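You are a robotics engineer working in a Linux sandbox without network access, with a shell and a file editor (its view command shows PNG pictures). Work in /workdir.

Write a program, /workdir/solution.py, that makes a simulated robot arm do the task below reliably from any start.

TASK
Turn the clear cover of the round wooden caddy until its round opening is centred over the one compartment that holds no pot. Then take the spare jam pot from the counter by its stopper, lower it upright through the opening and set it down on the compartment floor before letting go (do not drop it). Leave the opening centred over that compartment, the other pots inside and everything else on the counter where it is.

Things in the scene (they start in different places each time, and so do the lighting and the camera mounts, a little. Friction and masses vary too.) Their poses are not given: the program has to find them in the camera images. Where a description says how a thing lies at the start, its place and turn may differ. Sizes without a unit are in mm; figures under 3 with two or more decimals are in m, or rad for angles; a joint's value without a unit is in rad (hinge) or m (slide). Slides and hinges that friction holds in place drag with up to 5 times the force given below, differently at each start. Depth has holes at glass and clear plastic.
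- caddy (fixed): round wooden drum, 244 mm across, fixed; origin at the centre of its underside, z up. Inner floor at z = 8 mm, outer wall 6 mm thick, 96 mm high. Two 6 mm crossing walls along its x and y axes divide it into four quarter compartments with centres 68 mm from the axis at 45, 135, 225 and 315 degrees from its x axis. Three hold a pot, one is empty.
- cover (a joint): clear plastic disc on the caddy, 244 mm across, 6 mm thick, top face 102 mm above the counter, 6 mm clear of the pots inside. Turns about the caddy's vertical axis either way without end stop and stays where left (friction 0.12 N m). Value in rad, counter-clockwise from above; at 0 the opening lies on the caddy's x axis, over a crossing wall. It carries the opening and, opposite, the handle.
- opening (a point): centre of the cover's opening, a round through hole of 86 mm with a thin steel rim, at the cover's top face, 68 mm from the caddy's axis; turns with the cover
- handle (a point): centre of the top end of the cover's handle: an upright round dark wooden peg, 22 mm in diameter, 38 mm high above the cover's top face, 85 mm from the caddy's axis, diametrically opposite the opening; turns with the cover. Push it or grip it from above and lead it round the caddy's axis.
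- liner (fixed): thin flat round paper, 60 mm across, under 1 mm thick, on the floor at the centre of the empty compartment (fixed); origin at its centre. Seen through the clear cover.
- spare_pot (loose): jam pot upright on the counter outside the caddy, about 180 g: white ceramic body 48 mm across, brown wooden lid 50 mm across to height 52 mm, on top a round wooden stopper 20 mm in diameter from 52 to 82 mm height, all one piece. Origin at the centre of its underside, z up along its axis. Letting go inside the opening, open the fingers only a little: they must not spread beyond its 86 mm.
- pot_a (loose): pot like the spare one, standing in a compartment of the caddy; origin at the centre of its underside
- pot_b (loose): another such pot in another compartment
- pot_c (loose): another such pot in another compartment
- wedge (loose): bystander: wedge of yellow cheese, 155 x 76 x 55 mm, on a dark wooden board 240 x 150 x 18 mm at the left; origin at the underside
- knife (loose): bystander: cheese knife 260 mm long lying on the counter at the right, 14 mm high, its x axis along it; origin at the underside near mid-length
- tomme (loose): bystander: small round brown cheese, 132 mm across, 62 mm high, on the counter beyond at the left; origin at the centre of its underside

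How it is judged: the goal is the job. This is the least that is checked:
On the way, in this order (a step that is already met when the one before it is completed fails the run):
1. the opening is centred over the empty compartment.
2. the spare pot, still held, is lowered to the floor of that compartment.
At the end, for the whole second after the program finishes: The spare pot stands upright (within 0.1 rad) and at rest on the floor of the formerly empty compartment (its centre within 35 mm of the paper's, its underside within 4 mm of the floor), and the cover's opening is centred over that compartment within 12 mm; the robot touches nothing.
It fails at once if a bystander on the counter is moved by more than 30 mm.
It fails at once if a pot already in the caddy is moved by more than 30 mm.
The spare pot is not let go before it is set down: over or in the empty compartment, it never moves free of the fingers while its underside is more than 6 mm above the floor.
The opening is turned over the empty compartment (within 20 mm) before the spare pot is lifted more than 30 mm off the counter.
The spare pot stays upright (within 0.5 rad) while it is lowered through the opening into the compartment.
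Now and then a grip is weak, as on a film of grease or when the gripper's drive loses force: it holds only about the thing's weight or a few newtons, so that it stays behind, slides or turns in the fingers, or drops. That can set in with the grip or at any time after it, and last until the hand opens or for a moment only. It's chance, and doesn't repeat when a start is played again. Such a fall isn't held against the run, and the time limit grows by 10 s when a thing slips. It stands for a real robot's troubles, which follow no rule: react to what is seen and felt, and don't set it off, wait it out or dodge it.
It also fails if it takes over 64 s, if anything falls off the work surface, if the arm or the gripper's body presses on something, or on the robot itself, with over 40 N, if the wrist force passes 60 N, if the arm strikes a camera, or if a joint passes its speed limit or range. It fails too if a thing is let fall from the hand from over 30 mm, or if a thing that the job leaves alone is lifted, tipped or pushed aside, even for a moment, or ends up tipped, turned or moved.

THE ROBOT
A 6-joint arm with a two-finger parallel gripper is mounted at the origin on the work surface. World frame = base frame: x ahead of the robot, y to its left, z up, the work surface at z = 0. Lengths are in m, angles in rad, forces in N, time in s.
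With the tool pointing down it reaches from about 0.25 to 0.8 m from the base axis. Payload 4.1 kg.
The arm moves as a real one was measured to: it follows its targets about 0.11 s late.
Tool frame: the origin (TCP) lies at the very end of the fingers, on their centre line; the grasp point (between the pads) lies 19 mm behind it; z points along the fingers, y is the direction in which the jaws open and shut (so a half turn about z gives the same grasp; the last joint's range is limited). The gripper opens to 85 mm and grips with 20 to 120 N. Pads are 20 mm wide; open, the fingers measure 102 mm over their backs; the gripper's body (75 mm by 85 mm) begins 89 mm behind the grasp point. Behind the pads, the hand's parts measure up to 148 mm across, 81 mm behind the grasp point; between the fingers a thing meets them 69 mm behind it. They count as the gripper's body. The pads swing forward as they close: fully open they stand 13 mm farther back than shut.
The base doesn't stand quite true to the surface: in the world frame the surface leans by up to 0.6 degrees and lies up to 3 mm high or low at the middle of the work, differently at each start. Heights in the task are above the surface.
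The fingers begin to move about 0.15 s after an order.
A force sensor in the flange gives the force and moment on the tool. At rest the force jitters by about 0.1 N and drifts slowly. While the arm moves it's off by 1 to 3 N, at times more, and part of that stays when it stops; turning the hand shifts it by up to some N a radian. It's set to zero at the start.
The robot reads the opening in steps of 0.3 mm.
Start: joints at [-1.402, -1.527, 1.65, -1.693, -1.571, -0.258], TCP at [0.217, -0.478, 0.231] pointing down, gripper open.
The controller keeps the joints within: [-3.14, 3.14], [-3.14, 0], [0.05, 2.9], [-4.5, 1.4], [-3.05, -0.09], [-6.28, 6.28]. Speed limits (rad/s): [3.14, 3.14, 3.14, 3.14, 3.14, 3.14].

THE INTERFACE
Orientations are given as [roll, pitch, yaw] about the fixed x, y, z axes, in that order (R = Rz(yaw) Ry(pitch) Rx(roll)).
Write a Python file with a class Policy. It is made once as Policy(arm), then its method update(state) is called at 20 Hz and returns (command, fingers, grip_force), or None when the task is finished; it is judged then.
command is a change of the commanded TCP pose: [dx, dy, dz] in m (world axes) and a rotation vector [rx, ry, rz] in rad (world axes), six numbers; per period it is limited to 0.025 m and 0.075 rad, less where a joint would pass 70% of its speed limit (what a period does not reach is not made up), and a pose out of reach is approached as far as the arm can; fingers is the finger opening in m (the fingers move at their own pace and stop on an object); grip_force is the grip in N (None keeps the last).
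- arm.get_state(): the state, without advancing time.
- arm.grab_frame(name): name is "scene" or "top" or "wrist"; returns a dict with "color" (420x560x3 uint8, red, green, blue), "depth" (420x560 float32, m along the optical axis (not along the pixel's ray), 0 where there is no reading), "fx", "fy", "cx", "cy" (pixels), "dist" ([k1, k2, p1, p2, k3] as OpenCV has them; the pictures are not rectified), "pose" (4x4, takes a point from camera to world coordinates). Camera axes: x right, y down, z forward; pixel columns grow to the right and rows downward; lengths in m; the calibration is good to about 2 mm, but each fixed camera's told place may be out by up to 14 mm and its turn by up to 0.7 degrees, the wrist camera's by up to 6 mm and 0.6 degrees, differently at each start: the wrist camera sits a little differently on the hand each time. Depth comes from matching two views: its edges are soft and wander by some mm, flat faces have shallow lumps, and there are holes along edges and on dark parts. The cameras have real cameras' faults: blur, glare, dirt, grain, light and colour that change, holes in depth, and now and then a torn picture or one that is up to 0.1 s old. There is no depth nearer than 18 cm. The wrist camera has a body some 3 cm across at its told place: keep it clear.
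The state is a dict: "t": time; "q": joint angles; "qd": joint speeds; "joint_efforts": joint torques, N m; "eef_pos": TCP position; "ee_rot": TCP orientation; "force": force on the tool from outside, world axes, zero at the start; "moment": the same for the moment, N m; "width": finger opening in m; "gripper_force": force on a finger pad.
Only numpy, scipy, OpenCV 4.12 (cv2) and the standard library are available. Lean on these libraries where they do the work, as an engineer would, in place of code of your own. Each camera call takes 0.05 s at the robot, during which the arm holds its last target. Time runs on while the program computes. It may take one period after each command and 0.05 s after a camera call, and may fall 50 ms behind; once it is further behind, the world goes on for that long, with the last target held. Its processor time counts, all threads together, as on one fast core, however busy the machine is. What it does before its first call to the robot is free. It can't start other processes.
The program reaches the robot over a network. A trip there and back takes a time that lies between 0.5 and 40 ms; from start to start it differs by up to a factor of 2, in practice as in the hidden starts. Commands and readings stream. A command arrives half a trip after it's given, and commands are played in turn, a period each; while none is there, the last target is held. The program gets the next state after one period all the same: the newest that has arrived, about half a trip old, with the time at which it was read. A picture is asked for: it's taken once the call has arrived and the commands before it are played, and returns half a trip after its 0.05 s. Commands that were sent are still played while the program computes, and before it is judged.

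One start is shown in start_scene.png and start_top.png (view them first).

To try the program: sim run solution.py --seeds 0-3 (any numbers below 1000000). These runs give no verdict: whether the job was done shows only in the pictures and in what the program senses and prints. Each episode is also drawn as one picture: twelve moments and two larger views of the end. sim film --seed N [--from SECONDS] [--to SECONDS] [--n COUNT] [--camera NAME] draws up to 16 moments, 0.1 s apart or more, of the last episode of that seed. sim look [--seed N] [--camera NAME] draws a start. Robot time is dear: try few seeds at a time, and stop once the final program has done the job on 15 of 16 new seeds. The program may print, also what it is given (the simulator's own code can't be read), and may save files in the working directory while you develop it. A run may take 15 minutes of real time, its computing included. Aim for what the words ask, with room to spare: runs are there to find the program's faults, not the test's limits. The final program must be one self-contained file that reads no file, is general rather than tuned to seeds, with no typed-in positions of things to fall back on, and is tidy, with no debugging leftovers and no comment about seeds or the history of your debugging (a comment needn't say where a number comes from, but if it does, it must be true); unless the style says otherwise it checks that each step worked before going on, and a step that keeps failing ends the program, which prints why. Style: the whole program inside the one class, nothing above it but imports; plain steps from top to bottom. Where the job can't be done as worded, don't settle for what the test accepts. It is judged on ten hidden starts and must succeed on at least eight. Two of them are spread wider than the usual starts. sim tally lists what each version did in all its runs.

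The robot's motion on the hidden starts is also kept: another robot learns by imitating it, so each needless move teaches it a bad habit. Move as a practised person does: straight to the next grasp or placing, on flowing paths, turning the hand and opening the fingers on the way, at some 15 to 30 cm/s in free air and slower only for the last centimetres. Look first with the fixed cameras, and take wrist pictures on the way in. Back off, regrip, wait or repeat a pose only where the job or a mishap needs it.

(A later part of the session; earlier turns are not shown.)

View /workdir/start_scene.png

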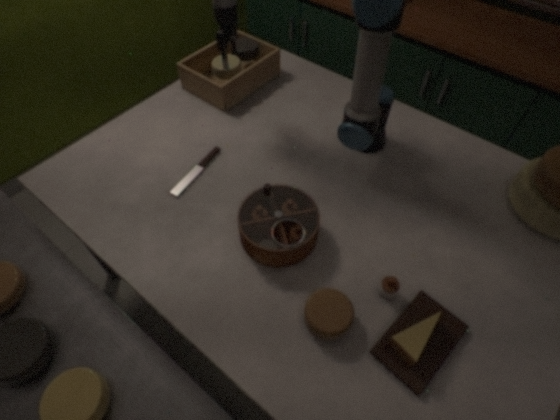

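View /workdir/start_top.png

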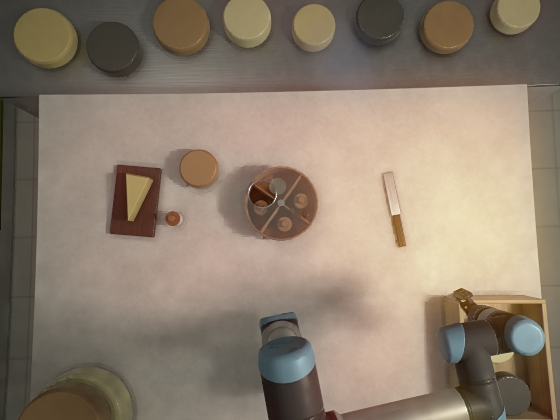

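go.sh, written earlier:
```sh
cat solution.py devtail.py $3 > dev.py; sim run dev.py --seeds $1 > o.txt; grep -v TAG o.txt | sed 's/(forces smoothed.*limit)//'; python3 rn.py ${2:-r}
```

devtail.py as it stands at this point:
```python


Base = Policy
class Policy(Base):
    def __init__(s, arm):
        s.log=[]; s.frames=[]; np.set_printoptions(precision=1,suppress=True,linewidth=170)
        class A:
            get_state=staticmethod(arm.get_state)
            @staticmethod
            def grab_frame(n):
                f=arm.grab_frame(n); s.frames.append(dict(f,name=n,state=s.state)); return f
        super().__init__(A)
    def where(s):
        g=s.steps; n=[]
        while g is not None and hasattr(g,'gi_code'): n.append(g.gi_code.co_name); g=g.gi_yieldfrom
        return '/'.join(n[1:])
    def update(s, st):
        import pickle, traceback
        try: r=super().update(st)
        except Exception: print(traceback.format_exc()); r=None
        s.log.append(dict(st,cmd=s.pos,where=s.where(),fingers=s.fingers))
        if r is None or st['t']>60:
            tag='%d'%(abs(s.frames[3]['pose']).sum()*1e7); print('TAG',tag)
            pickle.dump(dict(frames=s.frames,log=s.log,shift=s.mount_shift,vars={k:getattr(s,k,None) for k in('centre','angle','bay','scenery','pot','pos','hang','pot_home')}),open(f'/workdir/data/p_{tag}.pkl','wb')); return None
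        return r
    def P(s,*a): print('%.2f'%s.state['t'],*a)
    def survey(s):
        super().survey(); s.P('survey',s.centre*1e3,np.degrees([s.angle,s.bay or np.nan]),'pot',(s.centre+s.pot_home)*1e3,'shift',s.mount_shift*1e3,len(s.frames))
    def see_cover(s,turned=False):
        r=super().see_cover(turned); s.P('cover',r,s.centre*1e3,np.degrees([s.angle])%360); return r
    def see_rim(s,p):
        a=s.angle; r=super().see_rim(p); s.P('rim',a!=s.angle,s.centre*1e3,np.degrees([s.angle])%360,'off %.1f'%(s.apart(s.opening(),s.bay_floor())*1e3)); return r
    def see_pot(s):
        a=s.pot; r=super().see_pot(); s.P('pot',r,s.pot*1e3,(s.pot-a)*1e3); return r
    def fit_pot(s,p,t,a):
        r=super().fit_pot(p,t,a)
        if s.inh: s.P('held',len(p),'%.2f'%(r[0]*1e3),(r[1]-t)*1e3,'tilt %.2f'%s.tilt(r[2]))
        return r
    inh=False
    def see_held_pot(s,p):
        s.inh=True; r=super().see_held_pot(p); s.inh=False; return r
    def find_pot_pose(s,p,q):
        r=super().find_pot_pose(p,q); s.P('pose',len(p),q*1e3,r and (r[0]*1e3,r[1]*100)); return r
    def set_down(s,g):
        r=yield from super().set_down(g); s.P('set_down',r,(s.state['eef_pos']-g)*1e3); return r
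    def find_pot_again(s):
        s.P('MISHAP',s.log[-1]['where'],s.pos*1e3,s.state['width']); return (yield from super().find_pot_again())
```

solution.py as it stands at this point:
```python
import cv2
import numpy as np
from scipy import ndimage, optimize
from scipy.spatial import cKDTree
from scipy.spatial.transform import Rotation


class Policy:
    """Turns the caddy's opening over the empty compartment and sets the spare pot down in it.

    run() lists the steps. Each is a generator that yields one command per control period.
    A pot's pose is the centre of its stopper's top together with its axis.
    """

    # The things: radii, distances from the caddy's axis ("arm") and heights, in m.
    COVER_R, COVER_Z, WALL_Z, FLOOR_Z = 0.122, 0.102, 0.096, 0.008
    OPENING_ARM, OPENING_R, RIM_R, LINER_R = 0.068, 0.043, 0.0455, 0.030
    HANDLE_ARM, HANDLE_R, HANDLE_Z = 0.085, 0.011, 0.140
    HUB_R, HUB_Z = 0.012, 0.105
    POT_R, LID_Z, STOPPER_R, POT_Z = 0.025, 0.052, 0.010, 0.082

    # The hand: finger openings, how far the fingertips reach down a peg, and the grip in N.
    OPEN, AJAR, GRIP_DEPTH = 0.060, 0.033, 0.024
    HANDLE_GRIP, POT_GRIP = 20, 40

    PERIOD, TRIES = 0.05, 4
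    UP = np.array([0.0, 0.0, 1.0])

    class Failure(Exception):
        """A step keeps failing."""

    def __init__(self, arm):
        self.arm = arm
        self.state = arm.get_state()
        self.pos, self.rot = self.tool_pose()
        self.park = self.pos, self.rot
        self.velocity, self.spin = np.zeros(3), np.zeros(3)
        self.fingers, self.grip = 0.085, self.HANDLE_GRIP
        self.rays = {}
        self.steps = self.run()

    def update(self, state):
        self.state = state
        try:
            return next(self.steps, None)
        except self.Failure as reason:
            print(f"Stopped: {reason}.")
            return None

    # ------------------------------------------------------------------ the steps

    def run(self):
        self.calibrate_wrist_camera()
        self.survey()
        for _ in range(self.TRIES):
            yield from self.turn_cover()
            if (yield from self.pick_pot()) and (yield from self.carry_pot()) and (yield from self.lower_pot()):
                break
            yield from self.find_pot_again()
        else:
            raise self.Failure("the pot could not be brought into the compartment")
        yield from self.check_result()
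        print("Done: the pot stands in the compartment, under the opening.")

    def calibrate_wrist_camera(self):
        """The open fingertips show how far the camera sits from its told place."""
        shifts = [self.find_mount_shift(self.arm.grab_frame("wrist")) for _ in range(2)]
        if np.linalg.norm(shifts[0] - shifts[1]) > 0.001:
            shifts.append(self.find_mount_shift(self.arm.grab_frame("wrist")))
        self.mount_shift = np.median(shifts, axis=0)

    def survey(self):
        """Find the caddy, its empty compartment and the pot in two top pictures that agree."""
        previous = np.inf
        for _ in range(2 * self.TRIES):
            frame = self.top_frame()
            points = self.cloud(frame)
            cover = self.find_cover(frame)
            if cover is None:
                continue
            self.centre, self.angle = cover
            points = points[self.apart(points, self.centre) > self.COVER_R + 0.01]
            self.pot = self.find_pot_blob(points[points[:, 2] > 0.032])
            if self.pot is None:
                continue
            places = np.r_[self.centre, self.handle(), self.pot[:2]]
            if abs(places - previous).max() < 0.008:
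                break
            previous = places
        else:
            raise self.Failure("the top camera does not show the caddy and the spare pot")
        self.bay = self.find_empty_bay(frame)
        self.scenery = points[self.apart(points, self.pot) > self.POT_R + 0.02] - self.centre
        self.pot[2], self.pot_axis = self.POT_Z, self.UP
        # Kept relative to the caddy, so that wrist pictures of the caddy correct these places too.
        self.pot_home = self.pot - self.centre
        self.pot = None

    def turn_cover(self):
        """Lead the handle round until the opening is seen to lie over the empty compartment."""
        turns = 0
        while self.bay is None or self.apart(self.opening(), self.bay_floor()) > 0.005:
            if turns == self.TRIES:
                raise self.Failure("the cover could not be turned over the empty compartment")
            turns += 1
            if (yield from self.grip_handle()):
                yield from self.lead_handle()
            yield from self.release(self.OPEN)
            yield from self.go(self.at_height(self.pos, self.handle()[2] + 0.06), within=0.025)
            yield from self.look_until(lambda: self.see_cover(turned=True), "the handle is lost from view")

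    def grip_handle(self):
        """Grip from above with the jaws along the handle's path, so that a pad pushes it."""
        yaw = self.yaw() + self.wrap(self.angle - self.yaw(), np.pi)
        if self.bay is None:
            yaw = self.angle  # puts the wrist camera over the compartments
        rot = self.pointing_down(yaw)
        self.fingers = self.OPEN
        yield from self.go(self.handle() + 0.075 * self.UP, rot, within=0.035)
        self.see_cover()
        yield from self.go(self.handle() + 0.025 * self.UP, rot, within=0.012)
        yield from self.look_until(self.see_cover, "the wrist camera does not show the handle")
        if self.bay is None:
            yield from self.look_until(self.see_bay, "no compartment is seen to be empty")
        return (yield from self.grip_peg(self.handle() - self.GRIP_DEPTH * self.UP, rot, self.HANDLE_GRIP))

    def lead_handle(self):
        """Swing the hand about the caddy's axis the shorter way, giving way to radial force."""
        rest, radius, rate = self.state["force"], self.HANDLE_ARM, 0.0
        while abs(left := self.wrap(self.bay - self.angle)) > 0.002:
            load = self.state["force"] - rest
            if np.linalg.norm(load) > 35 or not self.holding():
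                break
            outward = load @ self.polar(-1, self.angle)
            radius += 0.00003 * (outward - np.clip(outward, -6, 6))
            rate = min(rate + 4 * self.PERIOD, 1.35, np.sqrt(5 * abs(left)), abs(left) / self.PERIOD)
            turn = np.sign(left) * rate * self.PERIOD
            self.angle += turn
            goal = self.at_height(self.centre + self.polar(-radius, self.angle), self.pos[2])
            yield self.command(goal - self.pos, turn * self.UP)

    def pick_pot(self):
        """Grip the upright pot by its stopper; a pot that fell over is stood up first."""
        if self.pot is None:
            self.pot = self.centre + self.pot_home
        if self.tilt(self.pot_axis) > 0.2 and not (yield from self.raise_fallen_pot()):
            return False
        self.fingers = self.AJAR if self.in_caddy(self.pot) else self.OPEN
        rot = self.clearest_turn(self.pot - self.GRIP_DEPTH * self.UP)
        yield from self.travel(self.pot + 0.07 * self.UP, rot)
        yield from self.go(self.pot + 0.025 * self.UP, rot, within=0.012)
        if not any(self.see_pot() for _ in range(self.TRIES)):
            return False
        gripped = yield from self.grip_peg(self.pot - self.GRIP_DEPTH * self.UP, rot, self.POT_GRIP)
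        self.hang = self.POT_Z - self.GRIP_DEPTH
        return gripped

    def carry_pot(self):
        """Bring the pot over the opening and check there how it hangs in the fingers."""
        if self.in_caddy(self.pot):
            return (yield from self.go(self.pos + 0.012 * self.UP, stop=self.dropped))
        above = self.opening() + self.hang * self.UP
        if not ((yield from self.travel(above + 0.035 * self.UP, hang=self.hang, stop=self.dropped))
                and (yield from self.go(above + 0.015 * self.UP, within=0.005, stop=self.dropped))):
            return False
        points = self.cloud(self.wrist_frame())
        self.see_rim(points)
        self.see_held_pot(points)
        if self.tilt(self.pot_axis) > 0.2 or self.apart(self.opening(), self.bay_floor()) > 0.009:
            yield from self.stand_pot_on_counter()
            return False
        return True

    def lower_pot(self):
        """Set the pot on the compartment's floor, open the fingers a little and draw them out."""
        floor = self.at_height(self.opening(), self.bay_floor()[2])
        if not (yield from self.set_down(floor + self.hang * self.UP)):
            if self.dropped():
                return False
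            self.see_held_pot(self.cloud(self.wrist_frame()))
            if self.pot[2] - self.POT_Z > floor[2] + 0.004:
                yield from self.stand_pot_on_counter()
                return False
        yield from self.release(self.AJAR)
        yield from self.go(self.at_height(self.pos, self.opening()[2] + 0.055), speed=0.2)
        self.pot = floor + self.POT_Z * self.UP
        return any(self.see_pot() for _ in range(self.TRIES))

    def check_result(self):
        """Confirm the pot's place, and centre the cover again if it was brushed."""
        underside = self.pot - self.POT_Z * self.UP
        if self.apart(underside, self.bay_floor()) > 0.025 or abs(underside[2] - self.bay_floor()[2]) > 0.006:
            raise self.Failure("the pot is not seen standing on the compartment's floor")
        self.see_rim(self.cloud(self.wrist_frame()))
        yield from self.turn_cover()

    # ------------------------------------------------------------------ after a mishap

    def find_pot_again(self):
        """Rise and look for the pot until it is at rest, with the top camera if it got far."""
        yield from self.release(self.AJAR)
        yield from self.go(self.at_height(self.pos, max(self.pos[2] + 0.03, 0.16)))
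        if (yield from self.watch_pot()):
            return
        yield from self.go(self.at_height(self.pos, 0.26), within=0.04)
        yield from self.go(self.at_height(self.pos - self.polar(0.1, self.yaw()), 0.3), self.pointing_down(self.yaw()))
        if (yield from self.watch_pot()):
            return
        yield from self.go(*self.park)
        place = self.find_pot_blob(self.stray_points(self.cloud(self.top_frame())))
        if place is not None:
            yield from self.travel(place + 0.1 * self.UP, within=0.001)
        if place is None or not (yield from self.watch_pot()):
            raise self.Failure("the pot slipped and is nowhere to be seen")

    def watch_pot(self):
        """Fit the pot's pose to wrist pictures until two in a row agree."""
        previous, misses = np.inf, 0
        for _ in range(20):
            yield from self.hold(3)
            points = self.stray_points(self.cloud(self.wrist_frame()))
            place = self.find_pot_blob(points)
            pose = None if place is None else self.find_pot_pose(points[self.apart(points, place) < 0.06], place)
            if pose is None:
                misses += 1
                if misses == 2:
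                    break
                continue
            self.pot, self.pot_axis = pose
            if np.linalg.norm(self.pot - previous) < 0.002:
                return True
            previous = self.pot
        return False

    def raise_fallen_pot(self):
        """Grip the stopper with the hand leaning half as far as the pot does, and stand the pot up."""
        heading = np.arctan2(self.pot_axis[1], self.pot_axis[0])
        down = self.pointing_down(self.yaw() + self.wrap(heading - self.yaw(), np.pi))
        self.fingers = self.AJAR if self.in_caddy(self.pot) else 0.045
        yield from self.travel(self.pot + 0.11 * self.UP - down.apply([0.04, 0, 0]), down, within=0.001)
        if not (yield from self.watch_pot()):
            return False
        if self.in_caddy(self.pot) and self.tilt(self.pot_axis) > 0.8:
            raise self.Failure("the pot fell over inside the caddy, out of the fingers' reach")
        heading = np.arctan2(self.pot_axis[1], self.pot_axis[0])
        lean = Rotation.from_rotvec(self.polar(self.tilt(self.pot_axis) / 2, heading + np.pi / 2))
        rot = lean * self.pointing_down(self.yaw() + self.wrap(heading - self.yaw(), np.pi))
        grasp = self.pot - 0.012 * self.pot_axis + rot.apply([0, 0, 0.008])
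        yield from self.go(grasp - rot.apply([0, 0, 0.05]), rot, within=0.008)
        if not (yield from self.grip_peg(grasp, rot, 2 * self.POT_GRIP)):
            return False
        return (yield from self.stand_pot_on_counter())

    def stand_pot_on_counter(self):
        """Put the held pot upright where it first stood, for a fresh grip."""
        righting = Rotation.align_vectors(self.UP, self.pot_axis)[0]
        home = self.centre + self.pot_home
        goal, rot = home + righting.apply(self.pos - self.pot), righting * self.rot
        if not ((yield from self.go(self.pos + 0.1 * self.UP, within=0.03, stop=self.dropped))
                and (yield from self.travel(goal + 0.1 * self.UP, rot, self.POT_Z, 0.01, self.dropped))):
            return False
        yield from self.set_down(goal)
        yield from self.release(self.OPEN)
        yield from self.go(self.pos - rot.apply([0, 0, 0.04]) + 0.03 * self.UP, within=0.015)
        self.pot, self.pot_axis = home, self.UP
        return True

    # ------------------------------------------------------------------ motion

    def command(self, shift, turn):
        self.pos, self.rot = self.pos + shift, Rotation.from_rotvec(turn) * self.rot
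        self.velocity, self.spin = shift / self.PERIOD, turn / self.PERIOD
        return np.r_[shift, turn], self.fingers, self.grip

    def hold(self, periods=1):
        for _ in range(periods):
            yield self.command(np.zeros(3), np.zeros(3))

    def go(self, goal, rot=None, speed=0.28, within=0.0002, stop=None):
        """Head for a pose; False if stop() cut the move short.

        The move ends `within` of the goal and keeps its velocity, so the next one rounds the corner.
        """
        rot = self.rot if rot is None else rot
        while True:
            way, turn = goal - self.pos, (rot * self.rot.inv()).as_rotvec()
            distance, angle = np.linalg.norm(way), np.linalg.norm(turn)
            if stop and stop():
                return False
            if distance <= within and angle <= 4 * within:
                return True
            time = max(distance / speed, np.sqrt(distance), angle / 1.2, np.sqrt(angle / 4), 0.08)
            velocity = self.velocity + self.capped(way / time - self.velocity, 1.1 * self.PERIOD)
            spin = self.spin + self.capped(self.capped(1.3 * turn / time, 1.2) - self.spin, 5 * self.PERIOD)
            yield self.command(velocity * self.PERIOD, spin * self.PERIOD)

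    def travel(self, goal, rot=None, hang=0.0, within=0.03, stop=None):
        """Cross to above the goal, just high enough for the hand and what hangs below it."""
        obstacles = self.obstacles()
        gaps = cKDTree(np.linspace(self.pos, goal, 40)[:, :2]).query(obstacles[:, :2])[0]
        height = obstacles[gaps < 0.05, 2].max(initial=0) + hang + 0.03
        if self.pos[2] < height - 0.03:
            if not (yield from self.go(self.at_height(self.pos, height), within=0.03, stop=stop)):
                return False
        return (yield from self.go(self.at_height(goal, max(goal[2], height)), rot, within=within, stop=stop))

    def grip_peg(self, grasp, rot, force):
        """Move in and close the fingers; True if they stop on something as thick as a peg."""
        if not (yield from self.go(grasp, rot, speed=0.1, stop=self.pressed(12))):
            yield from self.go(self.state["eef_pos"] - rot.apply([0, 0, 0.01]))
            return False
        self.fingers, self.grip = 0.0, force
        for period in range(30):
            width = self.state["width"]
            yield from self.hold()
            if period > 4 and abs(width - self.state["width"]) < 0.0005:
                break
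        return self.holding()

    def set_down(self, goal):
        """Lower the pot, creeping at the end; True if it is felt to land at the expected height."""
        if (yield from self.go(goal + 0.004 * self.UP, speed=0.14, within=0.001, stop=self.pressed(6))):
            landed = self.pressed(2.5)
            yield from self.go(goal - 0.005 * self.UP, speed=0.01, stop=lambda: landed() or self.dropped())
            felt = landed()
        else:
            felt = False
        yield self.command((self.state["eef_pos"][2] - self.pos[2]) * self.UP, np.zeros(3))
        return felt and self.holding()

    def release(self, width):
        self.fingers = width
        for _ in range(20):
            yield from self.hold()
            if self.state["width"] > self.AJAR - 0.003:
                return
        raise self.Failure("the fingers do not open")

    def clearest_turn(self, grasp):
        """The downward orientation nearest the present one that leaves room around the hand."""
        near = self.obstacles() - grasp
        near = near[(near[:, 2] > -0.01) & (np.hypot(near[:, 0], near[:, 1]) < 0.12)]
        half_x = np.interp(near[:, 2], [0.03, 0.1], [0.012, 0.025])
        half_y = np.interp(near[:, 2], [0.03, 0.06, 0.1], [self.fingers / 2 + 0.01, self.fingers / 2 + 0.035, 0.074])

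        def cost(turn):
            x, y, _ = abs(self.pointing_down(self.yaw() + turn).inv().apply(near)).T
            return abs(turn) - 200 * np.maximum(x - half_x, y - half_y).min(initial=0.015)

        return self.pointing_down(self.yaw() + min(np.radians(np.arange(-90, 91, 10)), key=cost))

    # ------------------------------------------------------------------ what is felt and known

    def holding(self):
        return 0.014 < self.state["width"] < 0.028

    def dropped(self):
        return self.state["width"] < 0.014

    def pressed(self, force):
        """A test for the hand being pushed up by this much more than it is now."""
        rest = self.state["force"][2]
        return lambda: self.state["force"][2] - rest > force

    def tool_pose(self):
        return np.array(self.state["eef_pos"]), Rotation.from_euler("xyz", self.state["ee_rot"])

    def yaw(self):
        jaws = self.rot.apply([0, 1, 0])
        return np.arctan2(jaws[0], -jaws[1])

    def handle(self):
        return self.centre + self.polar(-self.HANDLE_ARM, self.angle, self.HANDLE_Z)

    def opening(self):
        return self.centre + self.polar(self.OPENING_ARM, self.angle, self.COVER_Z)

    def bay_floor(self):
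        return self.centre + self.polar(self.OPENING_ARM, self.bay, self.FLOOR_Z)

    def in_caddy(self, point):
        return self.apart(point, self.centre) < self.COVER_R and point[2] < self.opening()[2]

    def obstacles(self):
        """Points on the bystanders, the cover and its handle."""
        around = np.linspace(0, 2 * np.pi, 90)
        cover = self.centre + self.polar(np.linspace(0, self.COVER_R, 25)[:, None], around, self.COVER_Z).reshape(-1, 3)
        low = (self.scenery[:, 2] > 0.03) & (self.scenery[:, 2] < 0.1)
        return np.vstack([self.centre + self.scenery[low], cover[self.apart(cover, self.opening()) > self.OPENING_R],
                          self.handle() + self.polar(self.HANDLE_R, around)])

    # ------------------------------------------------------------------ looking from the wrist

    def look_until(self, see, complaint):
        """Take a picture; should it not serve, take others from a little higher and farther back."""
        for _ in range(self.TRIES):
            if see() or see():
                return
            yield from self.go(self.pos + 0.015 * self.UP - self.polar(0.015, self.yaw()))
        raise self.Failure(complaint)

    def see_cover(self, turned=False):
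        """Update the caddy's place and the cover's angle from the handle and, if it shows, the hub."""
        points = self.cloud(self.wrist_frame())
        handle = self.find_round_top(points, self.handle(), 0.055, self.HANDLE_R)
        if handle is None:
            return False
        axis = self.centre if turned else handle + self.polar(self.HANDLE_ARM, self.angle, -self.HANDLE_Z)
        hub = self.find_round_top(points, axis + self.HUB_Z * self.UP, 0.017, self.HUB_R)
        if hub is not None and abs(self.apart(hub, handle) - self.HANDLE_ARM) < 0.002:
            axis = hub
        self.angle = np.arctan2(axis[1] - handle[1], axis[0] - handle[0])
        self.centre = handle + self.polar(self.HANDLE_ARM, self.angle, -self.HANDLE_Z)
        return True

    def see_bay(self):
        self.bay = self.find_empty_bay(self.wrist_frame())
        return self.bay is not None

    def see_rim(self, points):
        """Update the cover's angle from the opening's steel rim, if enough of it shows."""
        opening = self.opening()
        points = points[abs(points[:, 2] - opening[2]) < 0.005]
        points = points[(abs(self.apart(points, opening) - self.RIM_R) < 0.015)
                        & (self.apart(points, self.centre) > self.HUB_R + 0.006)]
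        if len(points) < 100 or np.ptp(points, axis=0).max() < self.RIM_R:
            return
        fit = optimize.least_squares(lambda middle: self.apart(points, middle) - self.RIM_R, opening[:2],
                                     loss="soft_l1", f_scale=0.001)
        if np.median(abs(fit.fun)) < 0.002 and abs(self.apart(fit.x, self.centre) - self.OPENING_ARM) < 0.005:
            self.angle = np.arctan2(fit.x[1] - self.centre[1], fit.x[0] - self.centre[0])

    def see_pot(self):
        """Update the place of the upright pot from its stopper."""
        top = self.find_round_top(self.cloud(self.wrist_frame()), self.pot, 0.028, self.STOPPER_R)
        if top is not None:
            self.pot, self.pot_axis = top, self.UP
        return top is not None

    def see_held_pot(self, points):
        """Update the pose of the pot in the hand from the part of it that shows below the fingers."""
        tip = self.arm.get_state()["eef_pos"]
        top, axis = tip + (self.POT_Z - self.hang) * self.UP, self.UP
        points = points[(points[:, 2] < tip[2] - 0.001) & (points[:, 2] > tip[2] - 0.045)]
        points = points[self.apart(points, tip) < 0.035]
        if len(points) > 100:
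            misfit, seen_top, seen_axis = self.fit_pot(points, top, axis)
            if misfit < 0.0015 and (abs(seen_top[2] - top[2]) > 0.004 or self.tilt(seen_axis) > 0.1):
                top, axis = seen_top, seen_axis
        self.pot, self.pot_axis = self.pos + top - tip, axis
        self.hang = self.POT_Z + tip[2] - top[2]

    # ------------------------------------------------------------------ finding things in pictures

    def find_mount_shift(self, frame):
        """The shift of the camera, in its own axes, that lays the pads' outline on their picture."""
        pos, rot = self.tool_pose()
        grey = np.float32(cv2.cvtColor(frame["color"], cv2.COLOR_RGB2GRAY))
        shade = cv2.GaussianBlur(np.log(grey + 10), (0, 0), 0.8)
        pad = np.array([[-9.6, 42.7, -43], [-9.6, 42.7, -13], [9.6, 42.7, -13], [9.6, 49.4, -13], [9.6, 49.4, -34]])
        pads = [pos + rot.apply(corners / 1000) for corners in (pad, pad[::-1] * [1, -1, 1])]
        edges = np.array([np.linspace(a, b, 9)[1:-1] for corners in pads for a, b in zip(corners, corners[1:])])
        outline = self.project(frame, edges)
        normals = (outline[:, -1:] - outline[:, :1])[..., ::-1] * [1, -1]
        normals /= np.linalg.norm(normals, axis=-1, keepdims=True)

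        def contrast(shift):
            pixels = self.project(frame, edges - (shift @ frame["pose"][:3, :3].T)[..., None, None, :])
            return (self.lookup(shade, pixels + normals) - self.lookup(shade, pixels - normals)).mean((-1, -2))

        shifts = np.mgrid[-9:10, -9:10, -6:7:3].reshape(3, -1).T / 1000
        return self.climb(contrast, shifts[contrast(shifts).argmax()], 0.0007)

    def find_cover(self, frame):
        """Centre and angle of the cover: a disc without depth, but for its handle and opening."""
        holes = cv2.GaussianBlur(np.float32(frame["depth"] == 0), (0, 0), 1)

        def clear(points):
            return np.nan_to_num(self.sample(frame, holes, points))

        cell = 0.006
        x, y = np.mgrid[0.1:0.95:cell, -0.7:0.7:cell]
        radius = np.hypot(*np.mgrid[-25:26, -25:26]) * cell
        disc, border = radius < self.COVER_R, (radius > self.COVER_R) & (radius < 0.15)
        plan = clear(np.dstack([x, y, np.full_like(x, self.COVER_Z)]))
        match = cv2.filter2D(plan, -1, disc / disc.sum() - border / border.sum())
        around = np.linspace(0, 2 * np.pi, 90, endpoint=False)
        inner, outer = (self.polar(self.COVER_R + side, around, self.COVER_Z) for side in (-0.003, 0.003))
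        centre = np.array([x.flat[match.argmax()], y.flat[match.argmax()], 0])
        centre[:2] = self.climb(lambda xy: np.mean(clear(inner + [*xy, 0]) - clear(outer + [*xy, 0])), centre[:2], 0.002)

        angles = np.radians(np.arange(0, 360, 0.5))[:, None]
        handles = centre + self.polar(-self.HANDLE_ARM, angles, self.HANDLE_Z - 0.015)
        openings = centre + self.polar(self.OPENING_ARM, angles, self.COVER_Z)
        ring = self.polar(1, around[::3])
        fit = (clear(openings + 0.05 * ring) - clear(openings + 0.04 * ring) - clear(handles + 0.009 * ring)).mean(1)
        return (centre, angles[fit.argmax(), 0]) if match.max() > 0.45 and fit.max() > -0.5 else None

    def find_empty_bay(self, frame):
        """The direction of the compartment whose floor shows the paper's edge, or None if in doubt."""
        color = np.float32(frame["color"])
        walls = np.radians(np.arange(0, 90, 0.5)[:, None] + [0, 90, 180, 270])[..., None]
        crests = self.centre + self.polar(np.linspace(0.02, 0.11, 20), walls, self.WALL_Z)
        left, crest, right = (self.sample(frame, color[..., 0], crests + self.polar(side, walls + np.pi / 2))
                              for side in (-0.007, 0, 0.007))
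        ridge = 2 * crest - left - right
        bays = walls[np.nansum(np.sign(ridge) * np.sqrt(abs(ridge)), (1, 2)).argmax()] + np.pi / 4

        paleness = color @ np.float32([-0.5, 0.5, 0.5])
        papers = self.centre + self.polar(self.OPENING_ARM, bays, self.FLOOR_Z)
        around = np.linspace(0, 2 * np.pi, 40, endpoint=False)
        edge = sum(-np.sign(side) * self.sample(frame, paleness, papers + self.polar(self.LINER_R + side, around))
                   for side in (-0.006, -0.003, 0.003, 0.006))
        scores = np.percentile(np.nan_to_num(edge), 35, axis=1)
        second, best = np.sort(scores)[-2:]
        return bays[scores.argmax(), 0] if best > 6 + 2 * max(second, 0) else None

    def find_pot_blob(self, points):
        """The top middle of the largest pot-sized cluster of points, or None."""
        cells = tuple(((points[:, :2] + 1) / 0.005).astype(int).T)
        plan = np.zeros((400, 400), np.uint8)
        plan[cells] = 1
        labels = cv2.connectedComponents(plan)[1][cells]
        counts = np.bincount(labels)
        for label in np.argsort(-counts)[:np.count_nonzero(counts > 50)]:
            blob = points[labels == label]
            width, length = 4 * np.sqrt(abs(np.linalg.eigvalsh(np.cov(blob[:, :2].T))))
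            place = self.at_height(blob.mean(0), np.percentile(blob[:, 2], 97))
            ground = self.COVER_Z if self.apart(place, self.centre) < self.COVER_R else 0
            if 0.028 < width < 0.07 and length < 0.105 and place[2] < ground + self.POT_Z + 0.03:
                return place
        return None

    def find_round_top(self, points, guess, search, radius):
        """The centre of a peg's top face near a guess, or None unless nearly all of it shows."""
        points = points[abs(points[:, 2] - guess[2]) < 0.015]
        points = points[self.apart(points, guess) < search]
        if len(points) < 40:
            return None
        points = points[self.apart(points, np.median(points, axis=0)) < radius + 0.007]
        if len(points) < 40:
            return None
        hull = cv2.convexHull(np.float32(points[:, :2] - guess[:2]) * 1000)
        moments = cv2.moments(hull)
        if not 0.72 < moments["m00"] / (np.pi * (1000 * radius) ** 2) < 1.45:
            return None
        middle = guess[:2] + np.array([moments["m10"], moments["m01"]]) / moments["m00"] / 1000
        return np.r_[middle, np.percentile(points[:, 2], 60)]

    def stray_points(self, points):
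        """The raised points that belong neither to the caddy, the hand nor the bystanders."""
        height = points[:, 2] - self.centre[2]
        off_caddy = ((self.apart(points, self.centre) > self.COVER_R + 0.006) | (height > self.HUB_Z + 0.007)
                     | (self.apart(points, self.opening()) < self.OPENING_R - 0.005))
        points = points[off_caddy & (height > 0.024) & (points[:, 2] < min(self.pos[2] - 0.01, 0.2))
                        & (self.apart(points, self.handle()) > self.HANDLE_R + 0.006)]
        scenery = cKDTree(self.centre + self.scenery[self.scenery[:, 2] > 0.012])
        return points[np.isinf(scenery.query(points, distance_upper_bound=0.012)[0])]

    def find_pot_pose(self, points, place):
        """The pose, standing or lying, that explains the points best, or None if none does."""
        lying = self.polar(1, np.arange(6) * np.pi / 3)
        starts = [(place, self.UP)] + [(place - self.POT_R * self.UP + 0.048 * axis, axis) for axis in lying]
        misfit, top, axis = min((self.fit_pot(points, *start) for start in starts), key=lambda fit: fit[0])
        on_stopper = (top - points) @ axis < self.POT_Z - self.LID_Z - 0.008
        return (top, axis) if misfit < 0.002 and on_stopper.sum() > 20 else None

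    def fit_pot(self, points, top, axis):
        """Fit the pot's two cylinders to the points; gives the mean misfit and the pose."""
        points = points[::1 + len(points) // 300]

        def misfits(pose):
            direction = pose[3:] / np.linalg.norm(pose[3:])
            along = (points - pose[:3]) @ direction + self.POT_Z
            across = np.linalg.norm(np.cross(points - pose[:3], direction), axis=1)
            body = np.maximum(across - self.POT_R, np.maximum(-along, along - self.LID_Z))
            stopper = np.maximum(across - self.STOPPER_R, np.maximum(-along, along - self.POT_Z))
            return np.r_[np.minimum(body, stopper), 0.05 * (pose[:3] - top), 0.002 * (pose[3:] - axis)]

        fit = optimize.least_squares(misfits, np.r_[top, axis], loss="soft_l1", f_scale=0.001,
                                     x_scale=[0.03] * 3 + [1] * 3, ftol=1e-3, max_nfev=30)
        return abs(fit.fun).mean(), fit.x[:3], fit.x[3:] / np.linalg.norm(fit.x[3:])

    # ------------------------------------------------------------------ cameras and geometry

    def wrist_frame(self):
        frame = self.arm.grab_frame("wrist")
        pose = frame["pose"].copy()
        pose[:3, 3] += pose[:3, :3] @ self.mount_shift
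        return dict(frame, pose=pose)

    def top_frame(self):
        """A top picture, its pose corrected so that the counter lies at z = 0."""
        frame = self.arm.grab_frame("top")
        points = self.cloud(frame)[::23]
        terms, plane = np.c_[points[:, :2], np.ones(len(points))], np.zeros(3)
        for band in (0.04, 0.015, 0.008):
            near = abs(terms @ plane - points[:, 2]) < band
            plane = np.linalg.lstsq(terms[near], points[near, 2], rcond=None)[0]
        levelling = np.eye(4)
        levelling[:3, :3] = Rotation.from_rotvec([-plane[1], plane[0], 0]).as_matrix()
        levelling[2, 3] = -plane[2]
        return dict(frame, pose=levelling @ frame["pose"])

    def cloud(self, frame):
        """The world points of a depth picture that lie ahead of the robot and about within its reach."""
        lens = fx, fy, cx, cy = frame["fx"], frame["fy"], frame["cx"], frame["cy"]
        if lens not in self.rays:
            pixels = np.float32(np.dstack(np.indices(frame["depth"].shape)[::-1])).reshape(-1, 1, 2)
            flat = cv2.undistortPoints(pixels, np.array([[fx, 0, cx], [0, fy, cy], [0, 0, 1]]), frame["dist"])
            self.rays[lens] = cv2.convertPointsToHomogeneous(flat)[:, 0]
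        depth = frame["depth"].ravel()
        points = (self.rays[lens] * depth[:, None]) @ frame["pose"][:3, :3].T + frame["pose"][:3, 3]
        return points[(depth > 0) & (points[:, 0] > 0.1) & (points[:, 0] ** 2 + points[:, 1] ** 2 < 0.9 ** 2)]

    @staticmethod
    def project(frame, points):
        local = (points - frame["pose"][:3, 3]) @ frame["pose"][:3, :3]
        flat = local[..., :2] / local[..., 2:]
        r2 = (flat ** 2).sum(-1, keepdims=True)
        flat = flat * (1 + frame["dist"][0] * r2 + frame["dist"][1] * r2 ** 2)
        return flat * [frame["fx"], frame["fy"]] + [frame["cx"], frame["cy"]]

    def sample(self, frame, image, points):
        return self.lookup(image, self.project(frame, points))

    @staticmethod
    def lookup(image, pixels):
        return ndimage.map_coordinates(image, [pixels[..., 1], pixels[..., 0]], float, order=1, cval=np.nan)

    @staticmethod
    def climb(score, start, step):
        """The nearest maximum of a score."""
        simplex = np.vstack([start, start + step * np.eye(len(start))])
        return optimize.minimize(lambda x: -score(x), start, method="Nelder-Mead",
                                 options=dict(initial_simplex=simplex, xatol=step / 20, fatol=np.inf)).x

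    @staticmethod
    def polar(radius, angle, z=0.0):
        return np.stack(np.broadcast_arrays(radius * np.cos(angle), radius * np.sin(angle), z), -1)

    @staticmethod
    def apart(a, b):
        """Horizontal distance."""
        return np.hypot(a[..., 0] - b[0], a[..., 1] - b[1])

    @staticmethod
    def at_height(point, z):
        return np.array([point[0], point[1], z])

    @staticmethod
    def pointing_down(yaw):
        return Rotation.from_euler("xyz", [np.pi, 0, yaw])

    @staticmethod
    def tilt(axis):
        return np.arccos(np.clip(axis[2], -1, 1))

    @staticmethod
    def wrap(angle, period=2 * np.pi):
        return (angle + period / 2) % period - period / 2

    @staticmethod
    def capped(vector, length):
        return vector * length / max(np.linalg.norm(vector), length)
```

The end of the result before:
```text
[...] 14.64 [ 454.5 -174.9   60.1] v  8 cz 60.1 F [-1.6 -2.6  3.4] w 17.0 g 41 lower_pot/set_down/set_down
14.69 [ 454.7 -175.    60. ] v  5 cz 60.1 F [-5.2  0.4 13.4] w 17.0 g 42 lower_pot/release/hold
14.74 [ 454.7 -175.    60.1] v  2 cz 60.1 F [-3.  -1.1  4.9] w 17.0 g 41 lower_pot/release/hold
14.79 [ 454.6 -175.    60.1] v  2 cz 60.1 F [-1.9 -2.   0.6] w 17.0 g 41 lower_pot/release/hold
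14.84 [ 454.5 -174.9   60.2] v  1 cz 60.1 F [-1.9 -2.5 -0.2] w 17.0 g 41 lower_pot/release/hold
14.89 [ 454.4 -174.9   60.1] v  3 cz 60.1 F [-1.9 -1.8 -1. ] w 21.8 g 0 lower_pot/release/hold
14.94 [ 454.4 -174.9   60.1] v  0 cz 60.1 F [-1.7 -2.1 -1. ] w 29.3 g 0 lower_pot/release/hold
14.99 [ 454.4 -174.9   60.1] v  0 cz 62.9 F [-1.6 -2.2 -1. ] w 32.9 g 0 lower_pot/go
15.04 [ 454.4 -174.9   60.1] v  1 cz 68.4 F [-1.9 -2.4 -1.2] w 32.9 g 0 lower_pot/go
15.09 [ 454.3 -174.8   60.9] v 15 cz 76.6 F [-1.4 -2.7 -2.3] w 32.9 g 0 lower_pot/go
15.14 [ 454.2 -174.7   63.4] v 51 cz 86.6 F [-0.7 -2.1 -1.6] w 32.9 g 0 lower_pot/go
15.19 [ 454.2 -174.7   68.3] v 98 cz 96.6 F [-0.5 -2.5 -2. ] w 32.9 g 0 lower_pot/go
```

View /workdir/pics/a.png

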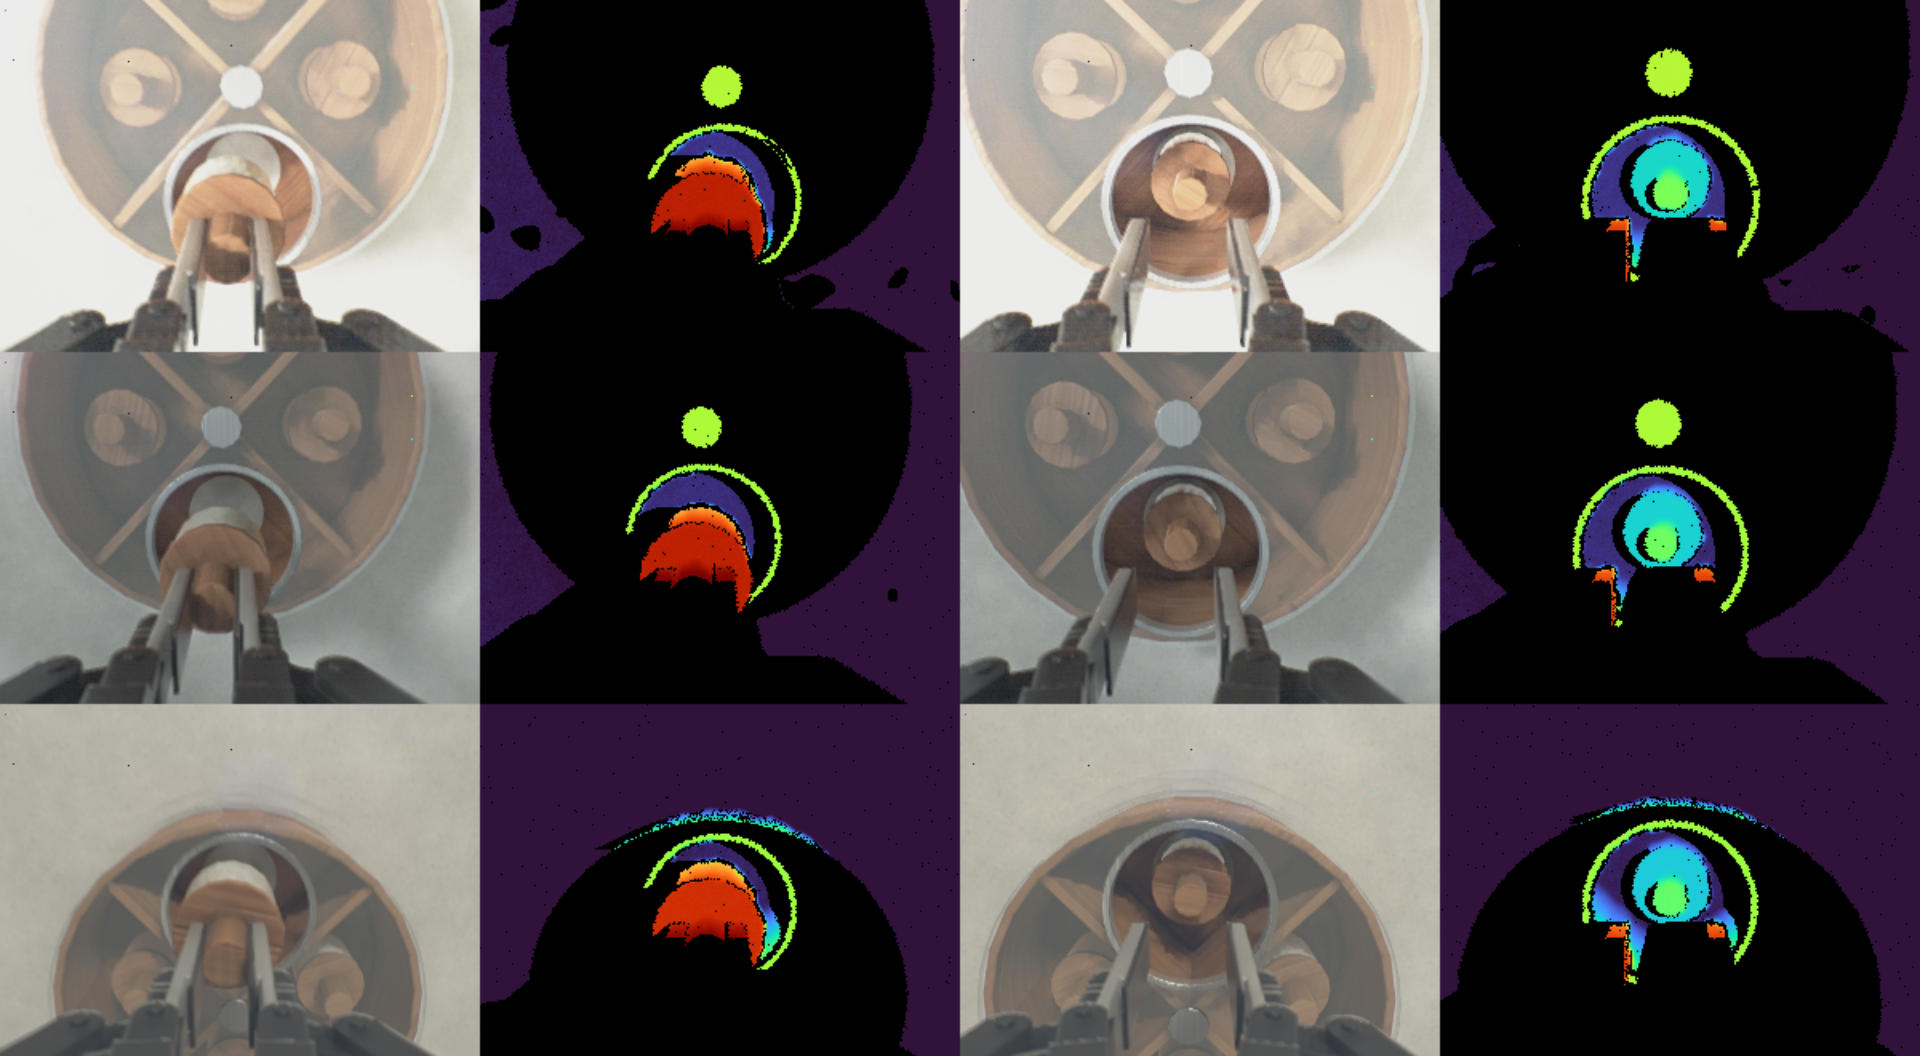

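```bash
cd /workdir; cat > ed.py <<'E'
s=open('solution.py').read()
def R(a,b):
    global s
    assert s.count(a)==1,(s.count(a),a); s=s.replace(a,b)
def F(name,new):
    global s
    import re
    a=s.index(f'    def {name}('); m=re.compile(r'\n\n    (def |# ---|@)').search(s,a); s=s[:a]+new.strip('\n')+s[m.start():]
def W(): open('solution.py','w').write(s)
E
python3 - <<'E'
from ed import *
R("HANDLE_GRIP, POT_GRIP = 20, 40","HANDLE_GRIP, POT_GRIP, RIGHTING_GRIP = 20, 25, 60")
F('calibrate_wrist_camera','''
    def calibrate_wrist_camera(self):
        """The open fingertips show how far the camera sits from its told place."""
        shifts = []
        while len(shifts) < 2 or len(shifts) == 2 and np.linalg.norm(shifts[0] - shifts[1]) > 0.001:
            frame = self.arm.grab_frame("wrist")
            shifts.append(self.find_mount_shift(frame))
        self.mount_shift = np.median(shifts, axis=0)
        self.tip_in_camera = np.linalg.inv(frame["pose"]) @ [*self.pos, 1] - [*self.mount_shift, 0]
''')
R('''        if not any(self.see_pot() for _ in range(self.TRIES)):
            return False
        gripped = yield from self.grip_peg(self.pot - self.GRIP_DEPTH * self.UP, rot, self.POT_GRIP)
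        self.hang = self.POT_Z - self.GRIP_DEPTH
        return gripped
''','''        if not self.confirm(self.see_pot):
            return False
        self.hang = self.POT_Z - self.GRIP_DEPTH
        return (yield from self.grip_peg(self.pot - self.GRIP_DEPTH * self.UP, rot, self.POT_GRIP))
''')
R('''        points = self.cloud(self.wrist_frame())
        self.see_rim(points)
        self.see_held_pot(points)
''','''        frame = self.wrist_frame()
        self.see_held_pot(frame)
        if not self.see_rim(frame):
            self.confirm(self.see_rim)
''')
F('lower_pot','''
    def lower_pot(self):
        """Set the pot on the compartment's floor, open the fingers a little and draw them out."""
        floor = self.at_height(self.opening(), self.bay_floor()[2])
        for _ in range(2):
            if (yield from self.set_down(floor + self.hang * self.UP)):
                break
            if self.dropped():
                return False
            if self.see_held_pot(self.wrist_frame()) and self.pot[2] - self.POT_Z < floor[2] + 0.003:
                break
        else:
            yield from self.stand_pot_on_counter()
            return False
        yield from self.release(self.AJAR)
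        yield from self.go(self.at_height(self.pos, self.opening()[2] + 0.07), speed=0.2)
        self.pot = floor + self.POT_Z * self.UP
        seen = self.confirm(self.see_pot) or (yield from self.watch_pot())
        return seen and self.tilt(self.pot_axis) < 0.2
''')
R('''        self.see_rim(self.cloud(self.wrist_frame()))
''','''        yield from self.look_until(self.see_rim, "the opening is not in view for the last check")
''')
R('''        yield from self.release(self.AJAR)
        yield from self.go(self.at_height(self.pos, max(self.pos[2] + 0.03, 0.16)))
''','''        yield from self.release(self.AJAR if self.in_caddy(self.pos) else self.OPEN)
        yield from self.go(self.at_height(self.pos, max(self.pos[2], 0.16)))
''')
R("2 * self.POT_GRIP","self.RIGHTING_GRIP")
F('grip_peg','''
    def grip_peg(self, grasp, rot, force):
        """Move in and close the fingers; True if they stop on something as thick as a peg."""
        if not (yield from self.go(grasp, rot, speed=0.1, within=0.006, stop=self.pressed(10))):
            yield from self.recoil()
            return False
        self.fingers, self.grip = 0.0, force
        yield from self.go(grasp, rot, speed=0.1)
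        for period in range(30):
            self.held_width = self.state["width"]
            yield from self.hold()
            if period > 3 and abs(self.held_width - self.state["width"]) < 0.0005:
                break
        return self.holding()
''')
F('set_down','''
    def set_down(self, goal):
        """Lower the pot, creeping at the end; True if it is felt to land at the expected height."""
        blocked, felt = self.pressed(6), False

        def upset():
            return blocked() or self.dropped()

        slow_from = self.at_height(goal, min(self.pos[2], goal[2] + 0.02))
        if ((yield from self.go(slow_from, speed=0.14, within=0.008, stop=upset))
                and (yield from self.go(goal + 0.003 * self.UP, speed=0.06, within=0.001, stop=upset))):
            landed = self.pressed(3.5)
            yield from self.go(goal - 0.005 * self.UP, speed=0.01, stop=lambda: landed() or self.dropped())
            felt = landed()
        yield from self.recoil()
        return felt and not self.dropped()

    def recoil(self):
        """Take back the part of a move that the lagging arm has not yet made."""
        yield self.command(self.capped(self.state["eef_pos"] - self.pos, 0.024), np.zeros(3))
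        self.velocity = np.zeros(3)
''')
R('0.014 < self.state["width"] < 0.028','0.012 < self.state["width"] < 0.028')
R('self.state["width"] < 0.014','self.state["width"] < self.held_width - 0.004')
F('look_until','''
    def confirm(self, see):
        """A picture may be old or torn, so each see_...() is True only if it agrees with what was known."""
        return any(see() for _ in range(self.TRIES))

    def look_until(self, see, complaint):
        """Confirm a sight, if need be from a little higher and farther back."""
        for _ in range(self.TRIES):
            if self.confirm(see):
                return
            yield from self.go(self.pos + 0.015 * self.UP - self.polar(0.015, self.yaw()))
        raise self.Failure(complaint)
''')
R('''        self.angle = np.arctan2(axis[1] - handle[1], axis[0] - handle[0])
        self.centre = handle + self.polar(self.HANDLE_ARM, self.angle, -self.HANDLE_Z)
        return True
''','''        agrees = np.linalg.norm(handle - self.handle()) < 0.0035
        self.angle = np.arctan2(axis[1] - handle[1], axis[0] - handle[0])
        self.centre = handle + self.polar(self.HANDLE_ARM, self.angle, -self.HANDLE_Z)
        return agrees
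''')
F('see_rim','''
    def see_rim(self, frame=None):
        """Update the cover's angle from the opening's steel rim, if enough of it shows."""
        points, expected = self.cloud(frame or self.wrist_frame()), self.opening()
        points = points[abs(points[:, 2] - expected[2]) < 0.005]
        points = points[abs(self.apart(points, self.centre) - self.OPENING_ARM) < self.RIM_R + 0.004]
        rims = (abs(self.apart(points, middle) - self.RIM_R) < 0.005
                for middle in self.centre + self.polar(self.OPENING_ARM, np.radians(np.arange(0, 360, 2))))
        points = points[max(rims, key=np.sum)]
        if len(points) < 100 or np.ptp(points, axis=0).max() < self.RIM_R:
            return False
        fit = optimize.least_squares(lambda middle: self.apart(points, middle) - self.RIM_R, points[:, :2].mean(0),
                                     loss="soft_l1", f_scale=0.001)
        if np.median(abs(fit.fun)) > 0.002 or abs(self.apart(fit.x, self.centre) - self.OPENING_ARM) > 0.005:
            return False
        self.angle = np.arctan2(fit.x[1] - self.centre[1], fit.x[0] - self.centre[0])
        return self.apart(self.opening(), expected) < 0.003
''')
F('see_pot','''
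    def see_pot(self):
        """Update the place of the upright pot from its stopper."""
        top = self.find_round_top(self.cloud(self.wrist_frame()), self.pot, 0.028, self.STOPPER_R)
        if top is None:
            return False
        agrees = self.apart(top, self.pot) < 0.008 and abs(top[2] - self.pot[2]) < 0.004
        self.pot, self.pot_axis = top, self.UP
        return agrees
''')
F('see_held_pot','''
    def see_held_pot(self, frame):
        """Update how far the pot hangs below the fingertips and how it leans; False if it does not show."""
        points, tip = self.cloud(frame), (frame["pose"] @ self.tip_in_camera)[:3]
        top, axis, seen = tip + (self.POT_Z - self.hang) * self.UP, self.UP, False
        points = points[(points[:, 2] < tip[2] - 0.001) & (points[:, 2] > tip[2] - 0.045)]
        points = points[self.apart(points, tip) < 0.035]
        if len(points) > 100:
            misfit, *pose = self.fit_pot(points, top, axis)
            if misfit < 0.0015:
                (top, axis), seen = pose, True
        self.pot, self.pot_axis = self.pos + top - tip, axis
        self.hang = self.POT_Z + tip[2] - top[2]
        return seen
''')
W()
E
sed -i "s/def see_rim(s,p)/def see_rim(s,p=None)/; s/'rim',a!=s.angle/'rim',r/" devtail.py; bash go.sh 4-11
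```

```text
seed 4: ran (15.0 s)
  peaks : {'wrist_N': 10.21, 'joint_speed': 0.4}
  printed:
    0.00 survey [594.   10.6   0. ] [209.  250.5] pot [558.  351.6  82. ] shift [ 0.5  2.2 -3.7] 4
    2.73 cover False [594.   10.6   0. ] [209.]
    3.13 cover False [605.4   7.9  -1.5] [210.2]
    3.13 cover True [605.5   7.9  -1.4] [210.3]
    5.75 cover True [605.7   8.4  -0.9] [250.]
    7.27 pot True [567.8 353.7  80.6] [-1.9  4.3 -0.5]
    10.97 held 1787 0.50 [ 0.8 -0.2  0.3] tilt 0.01
    10.97 rim True [605.7   8.4  -0.9] [249.2] off 1.6
    12.53 set_down True [ 0.2 -0.1  0.6]
    13.58 pot True [582.  -54.6  89. ] [ 0.5  0.5 -0.2]
    13.58 rim True [605.7   8.4  -0.9] [249.2] off 1.5
    Done: the pot stands in the compartment, under the opening.
seed 5: ran (14.84 s)
  peaks : {'wrist_N': 16.52, 'joint_speed': 0.48}
  printed:
    0.00 survey [559.4  77.6   0. ] [279.5 340.5] pot [411.6 406.4  82. ] shift [-0.9  4.8 -1. ] 4
    2.82 cover True [559.7  75.   -1.1] [280.5]
    3.23 cover True [559.6  75.8  -0.9] [280.3]
    6.03 cover True [560.6  75.5  -1.3] [340.2]
    7.69 pot False [403.8 407.3  82.9] [-9.1  3.   2.3]
    7.69 pot True [404.8 406.9  82.9] [ 1.1 -0.4 -0. ]
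    11.11 held 1690 0.53 [-0.7  0.4  0.3] tilt 0.01
    11.11 rim True [560.6  75.5  -1.3] [341.1] off 0.8
    12.38 set_down True [ 0.3 -0.2  4.1]
    13.43 pot True [623.5  52.8  88. ] [-1.4 -0.7 -0.7]
    13.43 rim True [560.6  75.5  -1.3] [341.] off 0.6
    Done: the pot stands in the compartment, under the opening.
seed 6: ran (14.84 s)
  peaks : {'wrist_N': 7.79, 'joint_speed': 0.49}
  printed:
    0.00 survey [606.5 -26.6   0. ] [  1.5 209.5] pot [593.  240.4  82. ] shift [-1.2 -1.5  4.4] 4
    2.17 cover False [609.5 -20.2   0.5] [1.2]
    2.57 cover True [610.3 -20.2   0.6] [0.9]
    6.53 cover True [610.1 -20.9  -0.5] [210.1]
    7.92 pot True [598.2 250.   82.3] [1.7 3.9 0.8]
    10.88 held 1970 0.44 [ 0.4 -0.2  0.1] tilt 0.00
    10.88 rim True [610.1 -20.9  -0.5] [210.] off 0.6
    12.38 set_down True [ 0.1 -0.1  0.9]
    13.43 pot True [551.6 -55.3  90.4] [ 0.4 -0.3  0.9]
    13.43 rim True [610.1 -20.9  -0.5] [209.9] off 0.4
    Done: the pot stands in the compartment, under the opening.
seed 7: ran (14.9 s)
  peaks : {'wrist_N': 16.4, 'joint_speed': 0.51}
  printed:
    0.00 survey [539.3   6.3   0. ] [237. 379.] pot [452.1 201.8  82. ] shift [ 2.  -0.6  1.3] 4
    2.62 cover False [539.3   6.3   0. ] [237.]
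    3.04 cover True [536.2   7.6   0.8] [236.6]
    6.90 cover True [535.9   8.2  -0.3] [18.6]
    8.26 pot True [453.1 204.1  83.1] [4.4 0.3 1.4]
    10.92 held 1893 0.49 [1.1 2.1 0.3] tilt 0.02
    10.92 rim True [535.9   8.2  -0.3] [18.] off 1.2
    12.43 set_down True [ 0.1 -0.   1. ]
    13.48 pot True [600.8  28.9  90.2] [ 0.2 -0.3  0.5]
    13.48 rim True [535.9   8.2  -0.3] [18.] off 1.2
    Done: the pot stands in the compartment, under the opening.
seed 8: ran (14.72 s)
  peaks : {'wrist_N': 14.06, 'joint_speed': 0.5}
  printed:
    0.00 survey [574.5 -19.3   0. ] [ 98.5 310.5] pot [463.6 140.3  82. ] shift [ 2.5 -1.8  0.8] 4
    2.13 cover False [574.5 -19.3   0. ] [98.5]
    2.54 cover False [573.2 -12.6  -2. ] [98.5]
    2.54 cover True [573.1 -12.1  -1.9] [98.5]
    6.56 cover True [572.6 -11.5  -1.6] [310.7]
    7.52 pot True [463.4 147.6  80.4] [ 1.7 -0.5  0. ]
    10.62 held 1865 0.48 [-0.9 -0.1  0.1] tilt 0.02
    10.62 rim True [572.6 -11.5  -1.6] [311.3] off 1.0
    12.24 set_down True [ 0.1 -0.  -0.1]
    13.29 pot True [618.5 -62.8  87.9] [ 1.  -0.2 -0.5]
    13.29 rim True [572.6 -11.5  -1.6] [311.4] off 1.1
    Done: the pot stands in the compartment, under the opening.
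seed 9: ran (15.1 s)
  peaks : {'wrist_N': 11.86, 'joint_speed': 0.51}
  printed:
    0.00 survey [536.5 -40.2   0. ] [ 92.  309.5] pot [599.2 253.6  82. ] shift [-2.  -0.   1.3] 4
    1.98 cover False [523.2 -47.1  -2.5] [92.]
    2.39 cover True [523.5 -46.7  -1.9] [92.]
    6.30 cover True [522.9 -45.9  -1.9] [309.9]
    7.76 pot True [582.3 249.3  77.9] [-3.3  1.4 -2.2]
    10.97 held 1915 0.53 [-0.6  0.4 -2.8] tilt 0.01
    10.97 rim True [522.9 -45.9  -1.9] [309.4] off 0.1
    12.58 set_down True [0.3 0.  0. ]
    13.68 pot True [566.  -97.1  87.3] [-0.1  1.3 -0.8]
    13.68 rim True [522.9 -45.9  -1.9] [309.5] off 0.0
    Done: the pot stands in the compartment, under the opening.
seed 10: ran (14.59 s)
  peaks : {'wrist_N': 6.34, 'joint_speed': 0.45}
  printed:
    0.00 survey [530.8 -42.4   0. ] [261.5 306. ] pot [525.4 295.8  82. ] shift [ 4.4 -2.4 -3.7] 4
    2.42 cover False [533.5 -47.8  -1. ] [262.1]
    2.83 cover True [533.4 -48.2  -0.8] [262.1]
    5.44 cover True [533.8 -48.1  -0.1] [305.9]
    6.96 pot True [525.9 294.9  82.1] [-2.4  4.8  0.1]
    10.32 held 1818 0.53 [ 0.8 -1.   0.4] tilt 0.04
    10.32 rim True [533.8 -48.1  -0.1] [305.7] off 0.4
    12.07 set_down True [ 0.2 -0.1 -1.6]
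    13.18 pot True [ 573.7 -102.7   88.3] [ 0.3  0.6 -1.6]
    13.18 rim True [533.8 -48.1  -0.1] [305.7] off 0.3
    Done: the pot stands in the compartment, under the opening.
seed 11: ran (14.35 s)
  peaks : {'wrist_N': 12.14, 'joint_speed': 0.33}
  printed:
    0.00 survey [ 467.2 -113.9    0. ] [154.5 121. ] pot [471.4 284.2  82. ] shift [-1.3 -4.  -2.8] 4
    1.93 cover False [ 482.4 -117.    -2.1] [154.5]
    2.34 cover True [ 483.2 -116.1   -1.9] [154.5]
    4.80 cover True [ 482.9 -115.5   -1.9] [121.3]
    7.01 pot True [486.7 287.8  78.3] [-0.3  5.2 -1.8]
    10.22 held 1792 0.50 [0.3 0.1 0.1] tilt 0.01
    10.22 rim True [ 482.9 -115.5   -1.9] [120.4] off 0.8
    11.88 set_down True [ 0.3 -0.1 -0.5]
    12.93 pot True [446.9 -57.4  87.8] [-1.6 -0.6 -0.3]
    12.93 rim True [ 482.9 -115.5   -1.9] [120.4] off 0.8
    Done: the pot stands in the compartment, under the opening.
seed 4 drawn, picture: /workdir/pics/film_32_4.png
seed 5 drawn, picture: /workdir/pics/film_32_5.png
seed 6 drawn, picture: /workdir/pics/film_32_6.png
seed 7 drawn, picture: /workdir/pics/film_32_7.png
seed 8 drawn, picture: /workdir/pics/film_32_8.png
seed 9 drawn, picture: /workdir/pics/film_32_9.png
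seed 10 drawn, picture: /workdir/pics/film_32_10.png
seed 11 drawn, picture: /workdir/pics/film_32_11.png
8 run
```

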